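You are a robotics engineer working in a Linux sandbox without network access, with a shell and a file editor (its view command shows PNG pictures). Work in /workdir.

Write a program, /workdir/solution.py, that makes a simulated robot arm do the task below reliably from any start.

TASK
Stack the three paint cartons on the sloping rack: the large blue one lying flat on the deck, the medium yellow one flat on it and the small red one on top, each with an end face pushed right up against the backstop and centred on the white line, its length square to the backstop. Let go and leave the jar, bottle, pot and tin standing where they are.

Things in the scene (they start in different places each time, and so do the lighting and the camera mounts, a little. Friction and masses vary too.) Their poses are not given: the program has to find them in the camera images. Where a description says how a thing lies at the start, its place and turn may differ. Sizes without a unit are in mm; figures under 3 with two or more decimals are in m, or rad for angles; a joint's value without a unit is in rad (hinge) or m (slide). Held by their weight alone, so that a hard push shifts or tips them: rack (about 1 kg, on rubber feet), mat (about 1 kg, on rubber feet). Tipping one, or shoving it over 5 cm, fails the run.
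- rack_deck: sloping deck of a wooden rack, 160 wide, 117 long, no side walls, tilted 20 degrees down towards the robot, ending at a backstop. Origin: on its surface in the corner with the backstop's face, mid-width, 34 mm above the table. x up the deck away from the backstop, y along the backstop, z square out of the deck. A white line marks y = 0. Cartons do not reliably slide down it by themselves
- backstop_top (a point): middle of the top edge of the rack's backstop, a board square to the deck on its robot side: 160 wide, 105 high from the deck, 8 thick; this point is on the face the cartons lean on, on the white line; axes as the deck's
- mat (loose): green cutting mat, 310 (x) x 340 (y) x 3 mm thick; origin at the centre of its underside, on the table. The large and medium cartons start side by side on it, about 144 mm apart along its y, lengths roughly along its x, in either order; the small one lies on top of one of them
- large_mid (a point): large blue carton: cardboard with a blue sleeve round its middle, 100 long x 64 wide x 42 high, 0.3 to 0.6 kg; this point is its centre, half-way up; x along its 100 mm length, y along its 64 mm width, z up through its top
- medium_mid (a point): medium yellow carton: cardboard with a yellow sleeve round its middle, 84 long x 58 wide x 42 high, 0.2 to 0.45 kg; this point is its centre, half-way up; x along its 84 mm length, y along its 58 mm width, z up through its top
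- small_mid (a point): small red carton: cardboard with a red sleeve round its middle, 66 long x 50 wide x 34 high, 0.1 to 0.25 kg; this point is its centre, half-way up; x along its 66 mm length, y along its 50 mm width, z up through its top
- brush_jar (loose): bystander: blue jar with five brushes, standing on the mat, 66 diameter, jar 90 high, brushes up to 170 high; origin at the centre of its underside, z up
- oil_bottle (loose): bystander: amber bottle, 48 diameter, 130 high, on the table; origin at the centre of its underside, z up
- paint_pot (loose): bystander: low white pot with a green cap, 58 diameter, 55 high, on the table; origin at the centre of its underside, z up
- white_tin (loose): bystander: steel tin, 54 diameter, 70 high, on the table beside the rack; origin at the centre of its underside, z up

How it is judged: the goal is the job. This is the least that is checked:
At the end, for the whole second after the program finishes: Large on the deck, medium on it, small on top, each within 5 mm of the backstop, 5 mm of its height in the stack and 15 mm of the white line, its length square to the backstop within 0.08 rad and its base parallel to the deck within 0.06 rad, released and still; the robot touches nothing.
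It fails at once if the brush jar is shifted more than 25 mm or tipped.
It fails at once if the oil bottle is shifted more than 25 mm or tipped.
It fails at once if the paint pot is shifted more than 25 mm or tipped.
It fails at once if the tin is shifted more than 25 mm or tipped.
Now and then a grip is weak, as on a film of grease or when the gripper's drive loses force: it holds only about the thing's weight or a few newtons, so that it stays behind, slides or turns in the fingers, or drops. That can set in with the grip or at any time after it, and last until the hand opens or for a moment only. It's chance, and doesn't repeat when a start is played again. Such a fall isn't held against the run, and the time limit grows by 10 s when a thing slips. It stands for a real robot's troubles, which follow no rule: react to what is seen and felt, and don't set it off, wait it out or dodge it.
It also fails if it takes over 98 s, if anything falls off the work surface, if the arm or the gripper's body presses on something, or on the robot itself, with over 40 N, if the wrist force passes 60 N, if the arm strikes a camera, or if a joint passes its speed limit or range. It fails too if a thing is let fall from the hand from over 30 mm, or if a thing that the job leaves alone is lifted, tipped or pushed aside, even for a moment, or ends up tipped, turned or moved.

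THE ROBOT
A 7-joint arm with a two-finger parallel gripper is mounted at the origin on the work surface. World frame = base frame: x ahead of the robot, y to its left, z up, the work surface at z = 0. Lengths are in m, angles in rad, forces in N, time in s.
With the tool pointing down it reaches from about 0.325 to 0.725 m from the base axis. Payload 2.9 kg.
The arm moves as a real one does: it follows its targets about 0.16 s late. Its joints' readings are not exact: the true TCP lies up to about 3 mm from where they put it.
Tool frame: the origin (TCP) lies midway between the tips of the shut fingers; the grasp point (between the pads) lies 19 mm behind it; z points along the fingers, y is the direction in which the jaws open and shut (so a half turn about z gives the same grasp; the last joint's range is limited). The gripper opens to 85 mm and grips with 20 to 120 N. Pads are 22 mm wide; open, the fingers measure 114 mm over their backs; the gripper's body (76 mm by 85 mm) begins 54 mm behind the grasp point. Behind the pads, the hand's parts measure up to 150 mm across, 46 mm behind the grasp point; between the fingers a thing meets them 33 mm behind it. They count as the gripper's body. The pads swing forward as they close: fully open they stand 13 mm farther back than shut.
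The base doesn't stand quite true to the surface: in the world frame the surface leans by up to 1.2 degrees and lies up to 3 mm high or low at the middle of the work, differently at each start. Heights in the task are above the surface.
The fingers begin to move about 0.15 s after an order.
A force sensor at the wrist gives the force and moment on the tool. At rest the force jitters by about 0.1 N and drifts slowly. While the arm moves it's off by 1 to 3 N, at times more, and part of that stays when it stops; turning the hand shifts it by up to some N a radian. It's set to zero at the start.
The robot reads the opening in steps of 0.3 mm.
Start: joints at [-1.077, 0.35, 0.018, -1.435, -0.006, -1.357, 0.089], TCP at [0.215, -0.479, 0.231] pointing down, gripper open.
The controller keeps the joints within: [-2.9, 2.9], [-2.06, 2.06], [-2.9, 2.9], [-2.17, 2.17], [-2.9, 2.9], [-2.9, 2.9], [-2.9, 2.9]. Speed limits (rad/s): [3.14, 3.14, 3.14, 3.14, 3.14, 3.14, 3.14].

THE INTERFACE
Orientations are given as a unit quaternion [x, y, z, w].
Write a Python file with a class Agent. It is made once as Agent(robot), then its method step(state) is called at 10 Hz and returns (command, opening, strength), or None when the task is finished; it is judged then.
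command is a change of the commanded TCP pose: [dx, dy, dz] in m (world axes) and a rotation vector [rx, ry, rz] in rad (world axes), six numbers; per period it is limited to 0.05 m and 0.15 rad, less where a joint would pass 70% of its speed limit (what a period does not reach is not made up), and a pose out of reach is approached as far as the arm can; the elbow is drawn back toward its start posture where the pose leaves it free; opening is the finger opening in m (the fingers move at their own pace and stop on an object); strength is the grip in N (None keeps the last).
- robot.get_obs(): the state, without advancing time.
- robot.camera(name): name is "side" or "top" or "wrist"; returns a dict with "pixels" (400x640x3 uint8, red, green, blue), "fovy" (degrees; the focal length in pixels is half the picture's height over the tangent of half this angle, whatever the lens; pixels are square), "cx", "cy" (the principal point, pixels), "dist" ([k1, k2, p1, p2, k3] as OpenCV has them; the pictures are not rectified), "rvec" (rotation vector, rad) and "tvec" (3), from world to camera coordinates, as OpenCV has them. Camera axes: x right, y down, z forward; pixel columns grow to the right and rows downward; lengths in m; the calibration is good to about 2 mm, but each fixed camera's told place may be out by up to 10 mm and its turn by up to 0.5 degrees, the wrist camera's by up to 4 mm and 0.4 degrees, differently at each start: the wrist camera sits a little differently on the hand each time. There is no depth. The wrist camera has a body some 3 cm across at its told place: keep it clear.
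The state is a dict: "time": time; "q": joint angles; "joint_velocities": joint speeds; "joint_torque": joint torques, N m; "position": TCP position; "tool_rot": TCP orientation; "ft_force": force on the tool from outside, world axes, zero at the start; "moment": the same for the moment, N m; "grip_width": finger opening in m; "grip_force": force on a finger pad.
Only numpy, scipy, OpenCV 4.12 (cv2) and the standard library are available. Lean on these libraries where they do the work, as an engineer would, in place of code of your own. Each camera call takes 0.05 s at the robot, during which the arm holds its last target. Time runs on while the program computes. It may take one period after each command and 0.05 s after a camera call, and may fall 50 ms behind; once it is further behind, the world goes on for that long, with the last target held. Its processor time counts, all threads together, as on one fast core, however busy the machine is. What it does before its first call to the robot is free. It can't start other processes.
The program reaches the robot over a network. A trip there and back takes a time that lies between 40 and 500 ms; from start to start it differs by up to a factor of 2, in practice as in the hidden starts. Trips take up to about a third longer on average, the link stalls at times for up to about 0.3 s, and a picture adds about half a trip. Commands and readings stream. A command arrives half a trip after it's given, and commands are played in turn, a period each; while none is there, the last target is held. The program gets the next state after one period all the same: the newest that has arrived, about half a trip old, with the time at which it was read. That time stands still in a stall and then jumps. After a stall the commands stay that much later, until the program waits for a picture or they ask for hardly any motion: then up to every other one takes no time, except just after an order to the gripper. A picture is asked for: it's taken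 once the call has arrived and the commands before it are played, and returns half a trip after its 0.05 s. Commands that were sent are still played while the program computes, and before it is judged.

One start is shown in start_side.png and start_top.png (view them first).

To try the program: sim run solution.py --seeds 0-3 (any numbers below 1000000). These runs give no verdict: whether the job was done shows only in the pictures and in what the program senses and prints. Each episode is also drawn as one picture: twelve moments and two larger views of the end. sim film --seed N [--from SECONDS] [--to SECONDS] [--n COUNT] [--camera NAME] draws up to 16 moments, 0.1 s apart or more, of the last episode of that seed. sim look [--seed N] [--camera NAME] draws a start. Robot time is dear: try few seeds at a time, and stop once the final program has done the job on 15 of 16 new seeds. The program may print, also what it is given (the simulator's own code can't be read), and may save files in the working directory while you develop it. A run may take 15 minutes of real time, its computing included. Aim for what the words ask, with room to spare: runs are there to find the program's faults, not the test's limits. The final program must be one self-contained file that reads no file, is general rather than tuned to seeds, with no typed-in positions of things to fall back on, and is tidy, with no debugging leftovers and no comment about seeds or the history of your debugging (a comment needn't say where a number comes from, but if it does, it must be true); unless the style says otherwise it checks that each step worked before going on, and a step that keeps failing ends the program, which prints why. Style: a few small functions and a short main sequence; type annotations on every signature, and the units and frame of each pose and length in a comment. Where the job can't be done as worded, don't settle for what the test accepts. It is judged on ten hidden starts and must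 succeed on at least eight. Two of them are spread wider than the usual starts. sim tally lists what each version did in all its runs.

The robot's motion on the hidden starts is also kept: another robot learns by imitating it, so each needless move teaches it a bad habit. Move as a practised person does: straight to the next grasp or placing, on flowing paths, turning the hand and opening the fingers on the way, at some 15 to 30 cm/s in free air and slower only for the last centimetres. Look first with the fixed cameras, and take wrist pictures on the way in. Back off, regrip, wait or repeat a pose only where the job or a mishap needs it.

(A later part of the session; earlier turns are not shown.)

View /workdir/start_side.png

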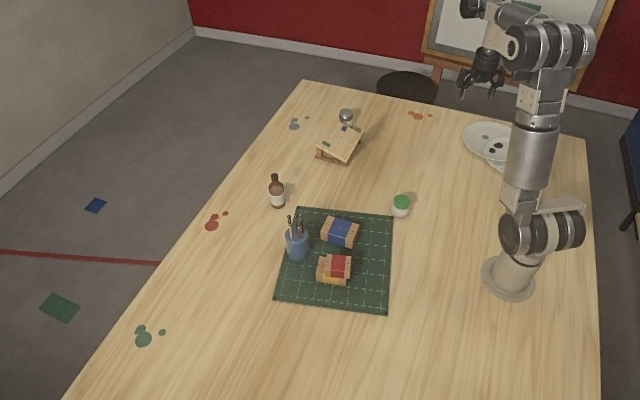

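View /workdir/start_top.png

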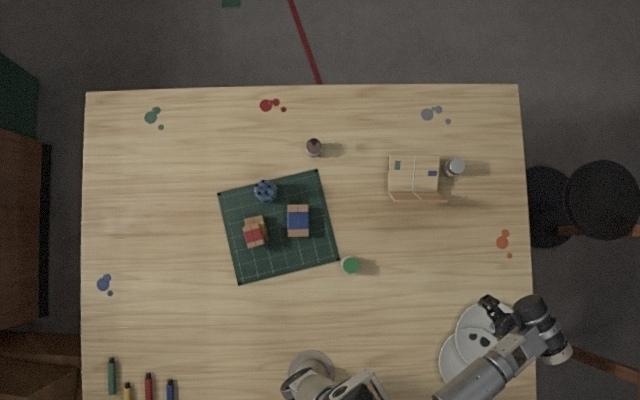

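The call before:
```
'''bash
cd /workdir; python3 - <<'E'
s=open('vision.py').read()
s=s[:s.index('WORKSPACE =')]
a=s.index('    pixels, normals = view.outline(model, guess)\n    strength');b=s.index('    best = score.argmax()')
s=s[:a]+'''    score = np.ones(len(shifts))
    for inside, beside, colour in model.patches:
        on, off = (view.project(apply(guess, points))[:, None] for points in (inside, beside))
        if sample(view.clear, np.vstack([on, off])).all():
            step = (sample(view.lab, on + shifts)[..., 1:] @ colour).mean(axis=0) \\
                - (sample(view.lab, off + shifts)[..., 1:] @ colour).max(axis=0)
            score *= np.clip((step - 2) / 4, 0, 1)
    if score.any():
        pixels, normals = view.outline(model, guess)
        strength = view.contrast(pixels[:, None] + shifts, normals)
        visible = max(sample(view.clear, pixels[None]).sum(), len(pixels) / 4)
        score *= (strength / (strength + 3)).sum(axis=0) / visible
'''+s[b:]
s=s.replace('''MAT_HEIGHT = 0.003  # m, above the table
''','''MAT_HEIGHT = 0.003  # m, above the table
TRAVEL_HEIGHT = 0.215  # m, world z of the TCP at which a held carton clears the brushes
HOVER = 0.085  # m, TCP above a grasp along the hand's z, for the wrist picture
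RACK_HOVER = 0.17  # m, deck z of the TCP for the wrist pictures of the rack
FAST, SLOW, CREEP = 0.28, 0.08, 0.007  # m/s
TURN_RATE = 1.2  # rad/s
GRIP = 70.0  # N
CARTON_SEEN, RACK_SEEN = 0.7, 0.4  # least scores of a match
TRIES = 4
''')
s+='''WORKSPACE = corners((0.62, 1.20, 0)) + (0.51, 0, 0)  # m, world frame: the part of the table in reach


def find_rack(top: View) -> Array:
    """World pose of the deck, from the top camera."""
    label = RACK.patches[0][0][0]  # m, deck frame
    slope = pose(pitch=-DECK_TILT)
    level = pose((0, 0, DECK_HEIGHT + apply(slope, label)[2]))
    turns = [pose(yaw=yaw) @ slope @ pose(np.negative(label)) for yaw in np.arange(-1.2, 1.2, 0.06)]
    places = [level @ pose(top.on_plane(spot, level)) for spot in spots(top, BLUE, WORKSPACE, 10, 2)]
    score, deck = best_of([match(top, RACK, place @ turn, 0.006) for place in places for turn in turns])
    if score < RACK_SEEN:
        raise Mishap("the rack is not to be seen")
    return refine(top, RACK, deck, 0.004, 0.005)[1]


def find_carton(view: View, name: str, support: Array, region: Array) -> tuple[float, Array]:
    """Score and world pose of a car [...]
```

View /workdir/pics/r.png

```text
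seed 2: ran (64.8 s, 0.61 s of it while the program computed)
  peaks (forces smoothed over 0.04 s; joint_speed as a share of its limit): {'wrist_N': 23.98, 'joint_speed': 0.45}
    large score 0.9162793755531311
    hold 0.8549768924713135 [-2.2  1.2  0.2  0.1  0.4 -0.4]
    deck [ 407.  -307.4   31.7  -13.8  -19.4   -0.7]
    touch [ 3.2 -0.   5.   0.   0.   0. ]
    touch [ 3.2  0.  -3.7  0.   0.   0. ]
    deck [ 403.7 -305.6   26.8  -15.3  -19.4    0.2]
    placed 0.826073169708252 [ 8.3  0.8  1.4  1.4 -0.4 -0. ]
    small score 0.8862230181694031
    medium score 0.8262673020362854
    hold 0.7643083333969116 [ 4.1  1.1  1.2 -0.3 -1.5 -1. ]
    deck [ 404.2 -306.2   25.8  -15.6  -19.5    0.4]
    touch [ 6.1 -0.   5.  -0.   0.  -0. ]
    touch [ 6.1  0.   1.1 -0.   0.  -0. ]
    deck [ 404.3 -305.6   25.4  -15.6  -19.4    0.9]
    placed 0.7193895578384399 [ 8.6  1.7 -0.9 -0.2  1.1 -0.3]
    small score 0.8955408334732056
    hold 0.8063436150550842 [ 2.  -1.1  0.6  0.   0.2  0.2]
    deck [ 406.  -311.5   25.6  -14.8  -20.4    0.9]
    touch [ 0.6 -0.   5.  -0.   0.  -0. ]
    touch [ 0.6  0.   0.9 -0.   0.  -0. ]
    deck [ 406.2 -311.4   25.6  -15.1  -20.5    1.4]
    placed 0.8127961158752441 [ 2.8  0.5  2.8  0.1 -0.2 -0.3]
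seed 2 drawn, picture: /workdir/pics/film_43_2.png
1 run
5.22 pick/grip T [484.9 314.5  12.5] e [-0.4  1.9  6.7] F [ 0.1 -0.2 -0.4] g 84.9 0
5.33 pick/grip T [484.9 314.5  12.5] e [-1.5  3.9  2.9] F [-0.6  0.7 -0.4] g 84.9 0
5.43 pick/grip T [484.9 314.5  12.5] e [-0.7  1.8  1.2] F [-0.1  0.1  0.2] g 84.9 0
5.53 pick/grip T [484.9 314.5  12.5] e [-0.9  0.8  0.2] F [-0.4  0.0  0.1] g 79.3 0
5.62 pick/grip T [484.9 314.5  12.5] e [-1.3  0.1 -0.5] F [-0.1  0.0  0.1] g 67.1 0
11.03 stack/touch T [-506.2  201.4 -115.1] e [-2.9 -0.0  7.6] F [ 1.8  0.2 -4.5] g 62.7 77
11.12 stack/touch T [-506.2  201.4 -115.1] e [-1.8 -0.1  3.9] F [ 1.8 -0.1 -4.2] g 62.7 77
11.22 stack/touch T [-505.5  201.4 -115.1] e [-2.0 -0.5  1.7] F [ 1.6  0.1 -4.2] g 62.7 77
11.33 stack/touch T [-504.8  201.4 -115.1] e [-2.4 -0.9  0.6] F [ 1.8  0.0 -4.2] g 62.7 77
11.43 stack/touch T [-504.1  201.4 -115.1] e [-2.5 -0.7 -0.1] F [ 1.5  0.0 -3.9] g 62.7 77
11.53 stack/touch T [-503.4  201.4 -115.1] e [-2.2 -0.7 -1.0] F [ 1.6  0.1 -4.1] g 62.7 77
11.63 stack/touch T [-505.4  201.4 -115.1] e [ 0.0 -0.5 -1.8] F [-1.1 -0.1 -3.1] g 62.7 78
11.72 stack/touch T [-505.4  201.4 -115.1] e [ 0.1 -0.5 -1.7] F [-2.5 -0.1 -4.0] g 62.7 78
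11.83 stack/touch T [-505.4  201.4 -115.1] e [ 0.1 -0.5 -1.4] F [-2.5 -0.3 -5.9] g 62.7 78
11.93 stack/touch T [-505.4  201.4 -115.1] e [ 0.1 -0.4 -0.9] F [-1.9 -0.2 -5.5] g 62.7 78
12.03 stack/touch T [-505.4  201.4 -115.1] e [ 0.0 -0.4 -0.4] F [-1.0 -0.3 -4.9] g 62.7 78
12.12 stack/touch T [-505.4  201.4 -115.1] e [ 0.0 -0.4 -0.2] F [-1.2 -0.0 -5.6] g 62.7 78
12.23 stack/touch T [-505.4  201.4 -115.1] e [ 0.1 -0.3 -0.0] F [-1.4  0.2 -5.5] g 62.7 78
12.33 stack/touch T [-505.4  201.4 -115.1] e [ 0.0 -0.4  0.1] F [-1.5  0.3 -5.6] g 62.7 78
12.43 stack/touch T [-505.4  201.4 -115.1] e [ 0.0 -0.4  0.2] F [-1.1  0.3 -5.2] g 62.7 78
12.53 stack/touch T [-505.4  201.4 -115.8] e [ 0.0 -0.4  0.8] F [-0.8  0.2 -5.2] g 62.7 78
12.63 stack/touch T [-505.4  201.4 -116.5] e [-0.0 -0.4  1.5] F [-0.7  0.3 -5.0] g 62.7 78
12.72 stack/touch T [-505.4  201.4 -117.2] e [-0.0 -0.4  2.2] F [-0.6  0.1 -4.4] g 62.7 78
12.82 stack/touch T [-505.4  201.5 -117.9] e [-0.1 -0.4  2.6] F [-0.1 -0.1 -3.4] g 62.7 78
12.93 stack/touch T [-505.4  201.5 -118.6] e [-0.1 -0.3  2.8] F [ 0.4  0.3 -3.8] g 62.7 78
13.03 stack/touch T [-505.4  201.5 -119.3] e [-0.1 -0.3  3.1] F [ 0.9  0.1 -4.1] g 62.7 78
13.13 stack/touch T [-505.4  201.5 -120.0] e [-0.2 -0.3  3.3] F [ 1.6  0.1 -4.2] g 62.7 78
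13.23 stack/touch T [-505.4  201.5 -120.7] e [-0.6 -0.2  3.7] F [ 1.7  0.1 -4.3] g 62.7 78
13.32 stack/touch T [-505.4  201.5 -121.4] e [-1.1 -0.2  4.1] F [ 1.6  0.0 -4.2] g 62.7 78
13.43 stack/touch T [-505.4  201.5 -122.1] e [-1.5 -0.2  4.4] F [ 1.6  0.3 -4.2] g 62.7 78
13.53 stack/touch T [-505.4  201.5 -122.8] e [-1.6 -0.1  4.3] F [ 1.7  0.0 -4.1] g 62.7 78
13.63 stack/touch T [-505.4  201.5 -123.5] e [-1.1 -0.3  3.7] F [ 1.5  0.1 -4.3] g 62.7 78
13.73 stack/touch T [-505.4  201.5 -124.2] e [-0.8 -0.3  3.2] F [ 1.6 -0.0 -4.4] g 62.7 78
13.83 stack/touch T [-505.4  201.5 -124.9] e [-0.6 -0.3  2.9] F [ 1.4  0.1 -4.4] g 62.7 78
13.93 stack/touch T [-505.4  201.5 -125.6] e [-0.5 -0.3  2.8] F [ 1.4 -0.0 -4.6] g 62.7 78
14.03 stack/touch T [-505.4  201.5 -126.3] e [-0.5 -0.3  2.8] F [ 2.1 -0.0 -2.3] g 62.7 78
14.13 stack/touch T [-505.4  201.5 -123.8] e [-0.7  0.1 -0.0] F [ 2.9 -0.6  3.1] g 62.7 79
14.23 stack/touch T [-505.4  201.5 -123.8] e [-0.6  0.1 -0.2] F [ 2.9 -2.1 10.7] g 62.7 79
14.32 stack/touch T [-505.4  201.5 -123.8] e [-0.5  0.1 -0.3] F [ 3.5 -2.8 14.2] g 62.7 80
14.43 stack/touch T [-505.4  201.5 -123.8] e [-0.5  0.1 -0.4] F [ 4.5 -3.0 16.4] g 62.7 80
14.53 stack/touch T [-505.4  201.5 -123.8] e [-0.5  0.1 -0.4] F [ 4.7 -3.5 19.3] g 62.7 80
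14.62 stack/touch T [-505.4  201.5 -123.8] e [-0.5  0.1 -0.5] F [ 4.0 -4.0 22.8] g 62.7 81
14.73 stack/touch T [-505.4  201.5 -123.8] e [-0.4  0.1 -0.5] F [ 4.8 -3.6 22.6] g 62.7 81
14.83 stack/touch T [-505.4  201.5 -123.8] e [-0.5  0.1 -0.5] F [ 3.5 -3.7 22.0] g 62.7 81
14.93 stack/touch T [-505.4  201.5 -123.8] e [-0.4  0.1 -0.5] F [ 3.8 -3.3 21.7] g 62.7 81
15.03 stack/release T [-505.4  201.5 -123.8] e [-0.4  0.0 -0.5] F [ 3.4 -3.1 21.4] g 62.7 81
15.13 stack/release T [-505.4  201.5 -123.8] e [-0.4  0.1 -0.5] F [ 3.5 -3.0 20.6] g 62.7 81
15.23 stack/release T [-505.4  201.5 -123.8] e [-0.4  0.0 -0.5] F [ 2.5 -3.0 20.6] g 62.7 80
15.33 stack/release T [-505.4  201.5 -123.8] e [-0.3 -0.0 -1.7] F [ 0.1 -0.3 -1.6] g 68.6 0
21.08 pick/grip T [408.8 513.8  50.3] e [0.3 0.5 6.4] F [ 0.1  0.4 -0.1] g 71.0 0
21.19 pick/grip T [408.8 513.8  50.3] e [0.3 0.4 2.9] F [-0.3 -0.1 -0.1] g 71.0 0
21.29 pick/grip T [408.8 513.8  50.3] e [0.1 0.3 1.2] F [-0.0  0.2  0.0] g 71.0 0
21.38 pick/grip T [408.8 513.8  50.3] e [-0.2 -0.2  0.2] F [ 0.1  0.2 -0.2] g 66.2 0
21.49 pick/grip T [408.8 513.8  50.3] e [-0.8  0.0 -0.6] F [1.1 2.3 3.7] g 50.5 2
26.29 park/touch T [-618.1 -215.7   19.0] e [-2.7  1.2 16.2] F [ 0.5  0.3 -2.7] g 48.7 72
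26.38 park/touch T [-618.1 -215.7   19.0] e [-1.7  0.5  9.0] F [ 0.3  0.2 -2.0] g 48.7 72
26.49 park/touch T [-618.1 -215.7   19.0] e [-1.2  0.1  4.2] F [ 0.3  0.1 -1.7] g 48.7 72
26.59 park/touch T [-618.1 -215.7   18.3] e [-0.6  0.0  2.6] F [ 0.1  0.5 -1.7] g 48.7 72
26.68 park/touch T [-618.1 -215.7   17.6] e [0.3 0.1 2.0] F [ 0.2  0.4 -1.5] g 48.7 72
26.79 park/touch T [-618.1 -215.7   16.9] e [1.3 0.3 1.5] F [ 0.2  0.6 -1.1] g 48.7 72
26.89 park/touch T [-618.1 -215.7   16.2] e [2.1 0.4 1.2] F [ 0.4  0.5 -1.5] g 48.7 72
26.99 park/touch T [-618.1 -215.7   15.5] e [1.1 0.2 2.0] F [ 0.5  0.2 -1.5] g 48.7 72
27.09 park/touch T [-618.1 -215.7   14.8] e [ 0.6 -0.0  2.4] F [ 0.3  0.3 -1.6] g 48.7 72
27.18 park/touch T [-618.1 -215.7   14.1] e [ 0.2 -0.1  2.7] F [ 0.2  0.2 -1.5] g 48.7 72
27.29 park/touch T [-618.1 -215.7   13.4] e [ 0.0 -0.2  2.8] F [ 0.3  0.3 -1.5] g 48.7 72
27.39 park/touch T [-618.1 -215.7   12.7] e [-0.1 -0.3  2.9] F [ 0.5  0.3 -1.7] g 48.7 72
27.49 park/touch T [-618.1 -215.7   12.0] e [-0.2 -0.4  3.0] F [ 0.0  0.4 -1.6] g 48.7 72
27.58 park/touch T [-618.1 -215.7   11.3] e [-0.1 -0.9  3.0] F [ 0.2  0.5 -1.7] g 48.7 72
27.69 park/touch T [-618.1 -215.7   10.6] e [ 0.2 -2.3  3.0] F [ 0.1  0.2 -1.5] g 48.7 72
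27.79 park/touch T [-618.1 -215.7    9.9] e [ 0.5 -4.1  2.9] F [ 0.1 -0.4 -1.4] g 48.7 72
27.88 park/touch T [-618.1 -215.7    9.2] e [ 0.1 -2.4  3.0] F [ 0.3  0.6 -1.3] g 48.7 72
27.99 park/touch T [-618.1 -215.7    8.5] e [-0.2 -1.3  3.0] F [ 0.1 -0.0 -1.5] g 48.7 72
28.09 park/touch T [-618.1 -215.7    7.8] e [-0.2 -1.0  3.0] F [ 0.2 -0.1 -1.6] g 48.7 72
28.19 park/touch T [-618.1 -215.7    7.1] e [-0.2 -0.7  3.0] F [ 0.1  0.0 -1.5] g 48.7 72
28.29 park/touch T [-618.1 -215.7    6.4] e [-0.3 -0.6  3.0] F [ 0.2  0.2 -1.4] g 48.7 72
28.36 park/touch T [-618.1 -215.7    5.7] e [-0.3 -0.5  3.2] F [ 0.2  0.1 -1.4] g 48.7 72
28.49 park/touch T [-618.1 -215.7    5.0] e [-0.3 -0.4  3.0] F [ 0.2 -0.1 -1.5] g 48.7 72
28.58 park/touch T [-618.1 -215.7    4.3] e [-0.3 -0.5  3.4] F [0.1 0.1 0.6] g 48.7 73
28.69 park/touch T [-618.1 -215.7    7.5] e [-0.4 -0.5 -0.0] F [1.1 0.4 4.3] g 48.7 73
28.79 park/touch T [-618.1 -215.7    7.5] e [-0.5 -0.5 -0.1] F [2.5 0.6 8.4] g 48.7 73
28.89 park/touch T [-618.1 -215.7    7.5] e [-0.5 -0.5 -0.2] F [ 3.2  0.9 10.2] g 48.7 74
28.99 park/touch T [-618.1 -215.7    7.5] e [-0.6 -0.5 -0.1] F [2.9 0.9 7.6] g 48.7 73
29.09 park/touch T [-618.1 -215.7    7.5] e [-0.5 -0.5 -0.1] F [2.7 1.0 5.1] g 48.7 73
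29.19 park/touch T [-618.1 -215.7    7.5] e [-0.5 -0.5  0.0] F [2.1 1.0 3.7] g 48.7 73
29.29 park/touch T [-618.1 -215.7    7.5] e [-0.5 -0.5  0.1] F [1.8 0.8 2.1] g 48.7 73
29.38 park/touch T [-618.1 -215.7    7.5] e [-0.5 -0.5  0.2] F [1.6 0.8 0.8] g 48.7 73
29.49 park/touch T [-618.1 -215.7    7.5] e [-0.6 -0.5  0.2] F [1.5 0.6 1.3] g 48.7 73
29.59 park/release T [-618.1 -215.7    7.5] e [-0.6 -0.5  0.2] F [1.8 0.8 1.6] g 48.7 73
29.69 park/release T [-618.1 -215.7    7.5] e [-0.5 -0.5  0.2] F [1.5 0.6 1.1] g 48.7 73
29.79 park/release T [-618.1 -215.7    7.5] e [-0.5 -0.4  0.2] F [1.2 0.5 0.8] g 48.7 73
29.89 park/release T [-618.1 -215.7    7.5] e [-0.5 -0.5  0.2] F [ 0.6  0.5 -1.0] g 49.3 40
35.27 pick/grip T [593.5 297.5  10.9] e [ 0.0  1.1 10.9] F [ 0.1 -0.3 -0.3] g 79.0 0
35.38 pick/grip T [593.5 297.5  10.9] e [-0.0  1.2  5.5] F [-0.2  0.2  0.1] g 79.0 0
35.48 pick/grip T [593.5 297.5  10.9] e [0.1 0.8 2.7] F [-0.3  0.1 -0.1] g 79.0 0
35.58 pick/grip T [593.5 297.5  10.9] e [0.2 0.6 0.9] F [-0.2  0.1  0.1] g 78.4 0
35.68 pick/grip T [593.5 297.5  10.9] e [ 0.0  0.3 -0.6] F [ 0.4  0.2 -0.0] g 65.0 0
41.24 stack/touch T [-493.8  191.6  -59.7] e [-4.4  0.2  5.4] F [-2.4 -0.2 -2.0] g 57.0 75
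41.34 stack/touch T [-493.8  191.6  -59.7] e [-4.4  0.0  2.8] F [-4.8  0.8 -1.4] g 57.0 75
41.44 stack/touch T [-493.8  191.6  -59.7] e [-4.0 -0.4  1.2] F [-5.1  0.7 -1.1] g 57.0 75
41.54 stack/touch T [-493.8  191.6  -59.7] e [-3.3 -0.6 -0.2] F [-5.8  0.5 -0.9] g 57.0 75
41.64 stack/touch T [-493.8  191.6  -59.7] e [-2.8 -0.7 -1.3] F [-5.6  0.1 -0.7] g 57.0 75
41.74 stack/touch T [-493.8  191.6  -59.7] e [-3.1 -0.7 -2.0] F [-6.6 -0.0  0.6] g 57.0 76
41.84 stack/touch T [-493.8  191.6  -59.7] e [-3.1 -0.7 -2.1] F [-6.6  0.0  1.0] g 57.0 75
41.94 stack/touch T [-493.8  191.6  -59.7] e [-3.1 -0.7 -2.1] F [-6.6 -0.0  1.0] g 57.0 75
42.04 stack/touch T [-493.8  191.6  -59.7] e [-3.1 -0.7 -2.1] F [-6.7 -0.0  1.1] g 57.0 75
42.14 stack/touch T [-493.8  191.6  -59.7] e [-3.1 -0.7 -2.1] F [-6.5  0.1  1.1] g 57.0 75
42.23 stack/touch T [-493.8  191.6  -59.7] e [-3.1 -0.7 -2.2] F [-6.5 -0.0  1.0] g 57.0 75
42.34 stack/touch T [-493.8  191.6  -59.7] e [-3.1 -0.7 -2.1] F [-6.4 -0.1  1.1] g 57.0 75
42.44 stack/touch T [-493.8  191.6  -59.7] e [-3.1 -0.7 -2.2] F [-6.5 -0.0  1.0] g 57.0 75
42.54 stack/touch T [-493.8  191.6  -59.7] e [-3.0 -0.8 -2.2] F [-6.5 -0.0  1.0] g 57.0 75
42.64 stack/touch T [-493.8  191.6  -59.7] e [-3.0 -0.7 -2.2] F [-6.6  0.0  1.0] g 57.0 75
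42.73 stack/touch T [-493.1  191.6  -59.7] e [-3.7 -0.7 -2.1] F [-6.5 -0.0  1.0] g 57.0 75
42.84 stack/touch T [-492.4  191.6  -59.8] e [-4.4 -0.8 -2.1] F [-6.5 -0.0  1.0] g 57.0 75
42.94 stack/touch T [-491.7  191.6  -59.8] e [-5.1 -0.7 -2.1] F [-6.8  0.0  1.0] g 57.0 75
43.04 stack/touch T [-491.0  191.6  -59.8] e [-5.6 -0.7 -2.0] F [-7.0  0.0  1.3] g 57.0 75
43.14 stack/touch T [-490.3  191.6  -59.8] e [-6.1 -0.7 -1.9] F [-7.6  0.0  1.3] g 57.0 76
43.24 stack/touch T [-489.6  191.6  -59.8] e [-6.6 -0.7 -1.8] F [-8.1 -0.0  1.3] g 57.0 76
43.34 stack/touch T [-495.8  191.6  -59.7] e [-0.1 -0.8 -1.8] F [-8.6 -0.1  1.4] g 57.0 76
43.44 stack/touch T [-495.8  191.6  -59.7] e [ 0.2 -0.7 -1.7] F [-9.3 -0.3  1.4] g 57.0 76
43.54 stack/touch T [-495.8  191.6  -59.7] e [ 0.1 -0.7 -1.8] F [-9.6  0.1  2.1] g 57.0 76
43.64 stack/touch T [-495.8  191.6  -59.7] e [-0.3 -0.8 -2.0] F [-8.3  0.4  1.4] g 57.0 76
43.73 stack/touch T [-495.8  191.6  -59.7] e [-0.7 -0.8 -2.1] F [-6.7  0.2  0.5] g 57.0 75
43.80 stack/touch T [-495.8  191.6  -59.7] e [-0.9 -0.8 -2.3] F [-6.8 -0.1  0.9] g 57.0 75
43.80 stack/touch T [-495.8  191.6  -59.7] e [-0.9 -0.8 -2.3] F [-6.8 -0.1  0.9] g 57.0 75
44.03 stack/touch T [-495.8  191.6  -59.7] e [-1.3 -0.8 -2.7] F [-7.1  0.0  1.6] g 57.0 75
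44.13 stack/touch T [-495.8  191.6  -59.7] e [-1.4 -0.8 -2.9] F [-7.2  0.1  1.5] g 57.0 75
44.23 stack/touch T [-495.8  191.6  -59.7] e [-1.5 -0.8 -3.0] F [-7.1  0.0  1.5] g 57.0 75
44.34 stack/touch T [-495.8  191.6  -59.7] e [-1.7 -0.8 -3.1] F [-6.5 -0.0  0.2] g 57.0 75
44.44 stack/touch T [-495.8  191.6  -59.7] e [-1.8 -0.8 -3.1] F [-5.8 -0.0 -0.6] g 57.0 75
44.53 stack/touch T [-495.8  191.6  -59.7] e [-1.9 -0.8 -3.1] F [-5.2 -0.1 -1.3] g 57.0 75
44.64 stack/touch T [-495.8  191.6  -59.7] e [-2.2 -0.8 -3.1] F [-5.2 -0.0 -2.4] g 57.0 75
44.73 stack/touch T [-495.8  191.6  -59.7] e [-2.3 -0.8 -3.1] F [-4.5 -0.4 -2.9] g 57.0 75
44.84 stack/touch T [-495.8  191.6  -59.7] e [-2.3 -0.8 -3.1] F [-5.0  0.0 -2.9] g 57.0 75
44.94 stack/touch T [-495.8  191.6  -59.7] e [-2.2 -0.8 -3.1] F [-5.0  0.3 -2.8] g 57.0 75
45.03 stack/touch T [-495.8  191.6  -59.7] e [-2.1 -0.8 -3.1] F [-5.0  0.3 -2.9] g 57.0 75
45.13 stack/touch T [-495.8  191.6  -59.7] e [-2.0 -0.9 -3.1] F [-5.1  0.2 -3.0] g 57.0 75
45.24 stack/touch T [-495.8  191.6  -59.7] e [-1.9 -0.8 -3.1] F [-5.0  0.5 -3.0] g 57.0 75
45.34 stack/touch T [-495.8  191.6  -59.7] e [-1.8 -0.9 -3.1] F [-5.1  0.6 -3.1] g 57.0 75
45.44 stack/touch T [-495.8  191.6  -59.7] e [-1.7 -0.8 -3.0] F [-5.2  0.6 -3.3] g 57.0 75
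45.49 stack/touch T [-495.8  191.6  -59.7] e [-1.7 -0.8 -3.0] F [-5.3  0.7 -3.4] g 57.0 75
45.64 stack/touch T [-495.8  191.6  -59.7] e [-1.6 -0.9 -3.0] F [-5.5  1.0 -3.5] g 57.0 75
45.73 stack/touch T [-495.9  191.7  -60.4] e [-1.6 -0.9 -2.3] F [-5.4  0.9 -3.7] g 57.0 75
45.84 stack/touch T [-495.9  191.7  -61.1] e [-1.7 -0.9 -1.6] F [-5.4  0.7 -3.5] g 57.0 75
45.93 stack/touch T [-495.9  191.7  -61.8] e [-1.6 -0.9 -0.9] F [-5.3  0.8 -3.5] g 57.0 75
46.04 stack/touch T [-495.9  191.7  -62.5] e [-1.6 -0.9 -0.3] F [-5.4  0.7 -2.6] g 57.0 75
46.13 stack/touch T [-495.9  191.7  -63.2] e [-1.8 -0.9  0.3] F [-5.4  0.2 -0.8] g 57.0 75
46.23 stack/touch T [-496.0  191.7  -63.9] e [-2.1 -0.9  0.8] F [-5.5  0.2 -1.0] g 57.0 75
46.34 stack/touch T [-496.0  191.7  -64.6] e [-2.2 -1.0  1.2] F [-4.9  0.0 -0.9] g 57.0 75
46.44 stack/touch T [-495.9  191.7  -63.6] e [-2.2 -0.9  0.0] F [-4.9 -0.4  1.4] g 57.0 76
46.54 stack/touch T [-495.9  191.7  -63.6] e [-2.1 -0.9 -0.1] F [-5.6 -1.5  3.8] g 57.0 76
46.64 stack/touch T [-495.9  191.7  -63.6] e [-2.1 -0.9 -0.3] F [-4.7 -1.9  6.2] g 57.0 76
46.74 stack/touch T [-495.9  191.7  -63.6] e [-2.1 -0.9 -0.4] F [-3.7 -2.2  8.4] g 57.0 76
46.83 stack/touch T [-495.9  191.7  -63.6] e [-2.0 -0.8 -0.4] F [-3.7 -2.4  9.7] g 57.0 76
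46.94 stack/touch T [-495.9  191.7  -63.6] e [-2.0 -0.9 -0.4] F [-4.7 -2.0  7.6] g 57.0 76
47.04 stack/touch T [-495.9  191.7  -63.6] e [-2.0 -0.9 -0.4] F [-4.5 -1.9  7.2] g 57.0 76
47.14 stack/touch T [-495.9  191.7  -63.6] e [-2.0 -0.8 -0.4] F [-5.2 -1.8  6.9] g 57.0 76
47.24 stack/touch T [-495.9  191.7  -63.6] e [-2.0 -0.9 -0.4] F [-4.1 -1.9  7.4] g 57.0 76
47.34 stack/release T [-495.9  191.7  -63.6] e [-2.0 -0.9 -0.4] F [-4.9 -2.0  7.4] g 57.0 76
47.44 stack/release T [-495.9  191.7  -63.6] e [-2.1 -0.9 -0.4] F [-4.3 -1.9  7.4] g 57.0 76
47.54 stack/release T [-495.9  191.7  -63.6] e [-2.0 -0.9 -0.4] F [-4.6 -1.9  7.3] g 57.0 76
47.64 stack/release T [-495.9  191.7  -63.6] e [-2.0 -0.9 -0.4] F [-4.8 -2.0  7.4] g 57.0 76
47.74 stack/release T [-495.9  191.7  -63.6] e [ 1.7 -1.2 -1.4] F [ 0.3  1.9 -2.4] g 63.9 0
53.82 pick/grip T [615.1 217.1   4.7] e [0.3 0.3 6.4] F [ 0.2  0.5 -0.0] g 71.0 0
53.92 pick/grip T [615.1 217.1   4.7] e [0.3 0.4 2.9] F [-0.0  0.3  0.0] g 71.0 0
54.02 pick/grip T [615.1 217.1   4.7] e [-0.1  0.2  1.0] F [0.0 0.1 0.0] g 71.0 0
54.12 pick/grip T [615.1 217.1   4.7] e [-0.7  0.0 -0.0] F [ 0.1  0.0 -0.2] g 66.2 0
54.22 pick/grip T [615.1 217.1   4.7] e [-1.6  0.0 -0.8] F [-0.1  0.0 -0.1] g 51.7 0
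58.23 stack/touch T [ 488.5 -198.2  -44.7] e [2.7 0.8 7.3] F [-0.6  0.1 -2.0] g 48.7 72
58.33 stack/touch T [ 488.5 -198.2  -44.7] e [1.9 0.6 4.2] F [-0.6 -0.0 -1.6] g 48.7 72
58.42 stack/touch T [ 487.8 -198.2  -44.7] e [1.8 0.4 1.9] F [-0.4  0.1 -1.4] g 48.7 72
58.53 stack/touch T [ 487.1 -198.2  -44.7] e [2.2 0.4 0.8] F [-0.6  0.1 -1.3] g 48.7 72
58.63 stack/touch T [ 486.4 -198.2  -44.7] e [2.7 0.4 0.4] F [-0.5  0.2 -1.2] g 48.7 72
58.73 stack/touch T [ 485.7 -198.2  -44.7] e [2.9 0.4 0.0] F [-0.9  0.1 -1.4] g 48.7 72
58.83 stack/touch T [ 485.0 -198.2  -44.7] e [ 2.9  0.5 -0.3] F [-0.7  0.4 -1.4] g 48.7 72
58.93 stack/touch T [ 484.3 -198.2  -44.7] e [ 2.6  0.5 -0.9] F [-0.7  0.3 -1.6] g 48.7 72
59.02 stack/touch T [ 483.6 -198.2  -44.7] e [ 2.4  0.5 -1.3] F [-0.6  0.1 -1.7] g 48.7 72
59.13 stack/touch T [ 482.9 -198.2  -44.7] e [ 2.2  0.5 -1.8] F [-0.2  0.1 -1.4] g 48.7 72
59.23 stack/touch T [ 482.2 -198.2  -44.7] e [ 2.9  0.5 -1.4] F [ 0.7  0.1 -2.2] g 48.7 72
59.33 stack/touch T [ 485.1 -198.2  -44.7] e [-0.0  0.5 -0.7] F [ 1.8  0.2 -2.3] g 48.7 72
59.43 stack/touch T [ 485.1 -198.2  -44.7] e [-0.1  0.5 -0.3] F [ 2.8  0.5 -2.9] g 48.7 72
59.53 stack/touch T [ 485.1 -198.2  -44.7] e [-0.0  0.4 -0.0] F [ 3.1  1.1 -2.6] g 48.7 72
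59.63 stack/touch T [ 485.1 -198.2  -44.7] e [ 0.0  0.4 -0.0] F [ 2.6  0.6 -1.8] g 48.7 72
59.73 stack/touch T [ 485.1 -198.2  -44.7] e [ 0.0  0.4 -0.0] F [ 3.0 -0.3 -1.7] g 48.7 72
59.83 stack/touch T [ 485.1 -198.2  -44.7] e [-0.2  0.5 -0.0] F [ 3.9 -0.6 -2.0] g 48.7 72
59.93 stack/touch T [ 485.1 -198.2  -44.7] e [-0.7  0.5 -0.0] F [ 3.9 -0.7 -1.9] g 48.7 72
60.03 stack/touch T [ 485.1 -198.2  -44.7] e [-0.3  0.5  0.1] F [ 3.7 -0.4 -3.3] g 48.7 73
60.13 stack/touch T [ 485.1 -198.2  -44.7] e [0.0 0.6 0.2] F [ 3.2 -0.2 -3.0] g 48.7 73
60.22 stack/touch T [ 485.1 -198.2  -45.4] e [-0.0  0.6  0.9] F [ 3.0 -0.2 -2.8] g 48.7 73
60.33 stack/touch T [ 485.1 -198.2  -46.1] e [0.0 0.6 1.6] F [ 2.6  0.0 -3.0] g 48.7 73
60.43 stack/touch T [ 485.1 -198.2  -46.8] e [0.1 0.6 2.3] F [ 2.4  0.2 -2.4] g 48.7 73
60.52 stack/touch T [ 485.1 -198.2  -47.5] e [0.1 0.6 2.9] F [ 2.1  0.3 -1.9] g 48.7 73
60.63 stack/touch T [ 485.1 -198.2  -48.2] e [0.1 0.6 3.6] F [ 2.1  0.1 -1.4] g 48.7 73
60.73 stack/touch T [ 485.0 -198.2  -48.9] e [0.1 0.7 4.2] F [ 1.9 -0.1 -0.6] g 48.7 73
60.83 stack/touch T [ 485.0 -198.2  -49.6] e [0.1 0.7 4.1] F [ 1.6  0.2 -0.1] g 48.7 73
60.93 stack/touch T [ 485.0 -198.2  -50.3] e [0.1 0.5 3.7] F [ 0.5  0.1 -0.6] g 48.7 73
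61.03 stack/touch T [ 485.0 -198.2  -51.0] e [0.2 0.2 3.4] F [-0.9  0.1 -1.5] g 48.7 73
61.13 stack/touch T [ 485.0 -198.2  -51.7] e [ 0.6 -0.1  3.4] F [-0.7 -0.2 -1.6] g 48.7 73
61.23 stack/touch T [ 485.0 -198.2  -48.9] e [ 0.8 -0.1 -0.0] F [-1.4  1.0  4.0] g 48.7 73
61.33 stack/touch T [ 485.0 -198.2  -48.9] e [ 0.8 -0.2 -0.1] F [-2.6  2.3 11.2] g 48.7 74
61.43 stack/touch T [ 485.0 -198.2  -48.9] e [ 0.8 -0.2 -0.2] F [-3.4  3.4 15.8] g 48.7 75
61.52 stack/touch T [ 485.0 -198.2  -48.9] e [ 0.8 -0.2 -0.2] F [-3.4  3.7 16.3] g 48.7 75
61.63 stack/touch T [ 485.0 -198.2  -48.9] e [ 0.8 -0.2 -0.2] F [-3.7  4.0 16.8] g 48.7 75
61.73 stack/touch T [ 485.0 -198.2  -48.9] e [ 0.8 -0.2 -0.2] F [-3.7  4.2 17.2] g 48.7 75
61.83 stack/touch T [ 485.0 -198.2  -48.9] e [ 0.9 -0.2 -0.2] F [-4.0  4.3 18.0] g 48.7 75
61.92 stack/touch T [ 485.0 -198.2  -48.9] e [ 0.8 -0.2 -0.2] F [-4.4  4.5 18.7] g 48.7 75
62.02 stack/touch T [ 485.0 -198.2  -48.9] e [ 0.9 -0.2 -0.2] F [-4.4  5.0 19.4] g 48.7 75
62.13 stack/release T [ 485.0 -198.2  -48.9] e [ 0.8 -0.3 -0.2] F [-4.9  5.2 20.4] g 48.7 75
62.23 stack/release T [ 485.0 -198.2  -48.9] e [ 0.9 -0.3 -0.2] F [-5.0  5.5 21.0] g 48.7 75
62.33 stack/release T [ 485.0 -198.2  -48.9] e [ 0.8 -0.2 -0.2] F [-5.3  5.7 21.6] g 48.7 75
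62.43 stack/release T [ 485.0 -198.2  -48.9] e [ 1.0 -0.3 -0.5] F [-1.7  0.4  1.8] g 50.2 4
```

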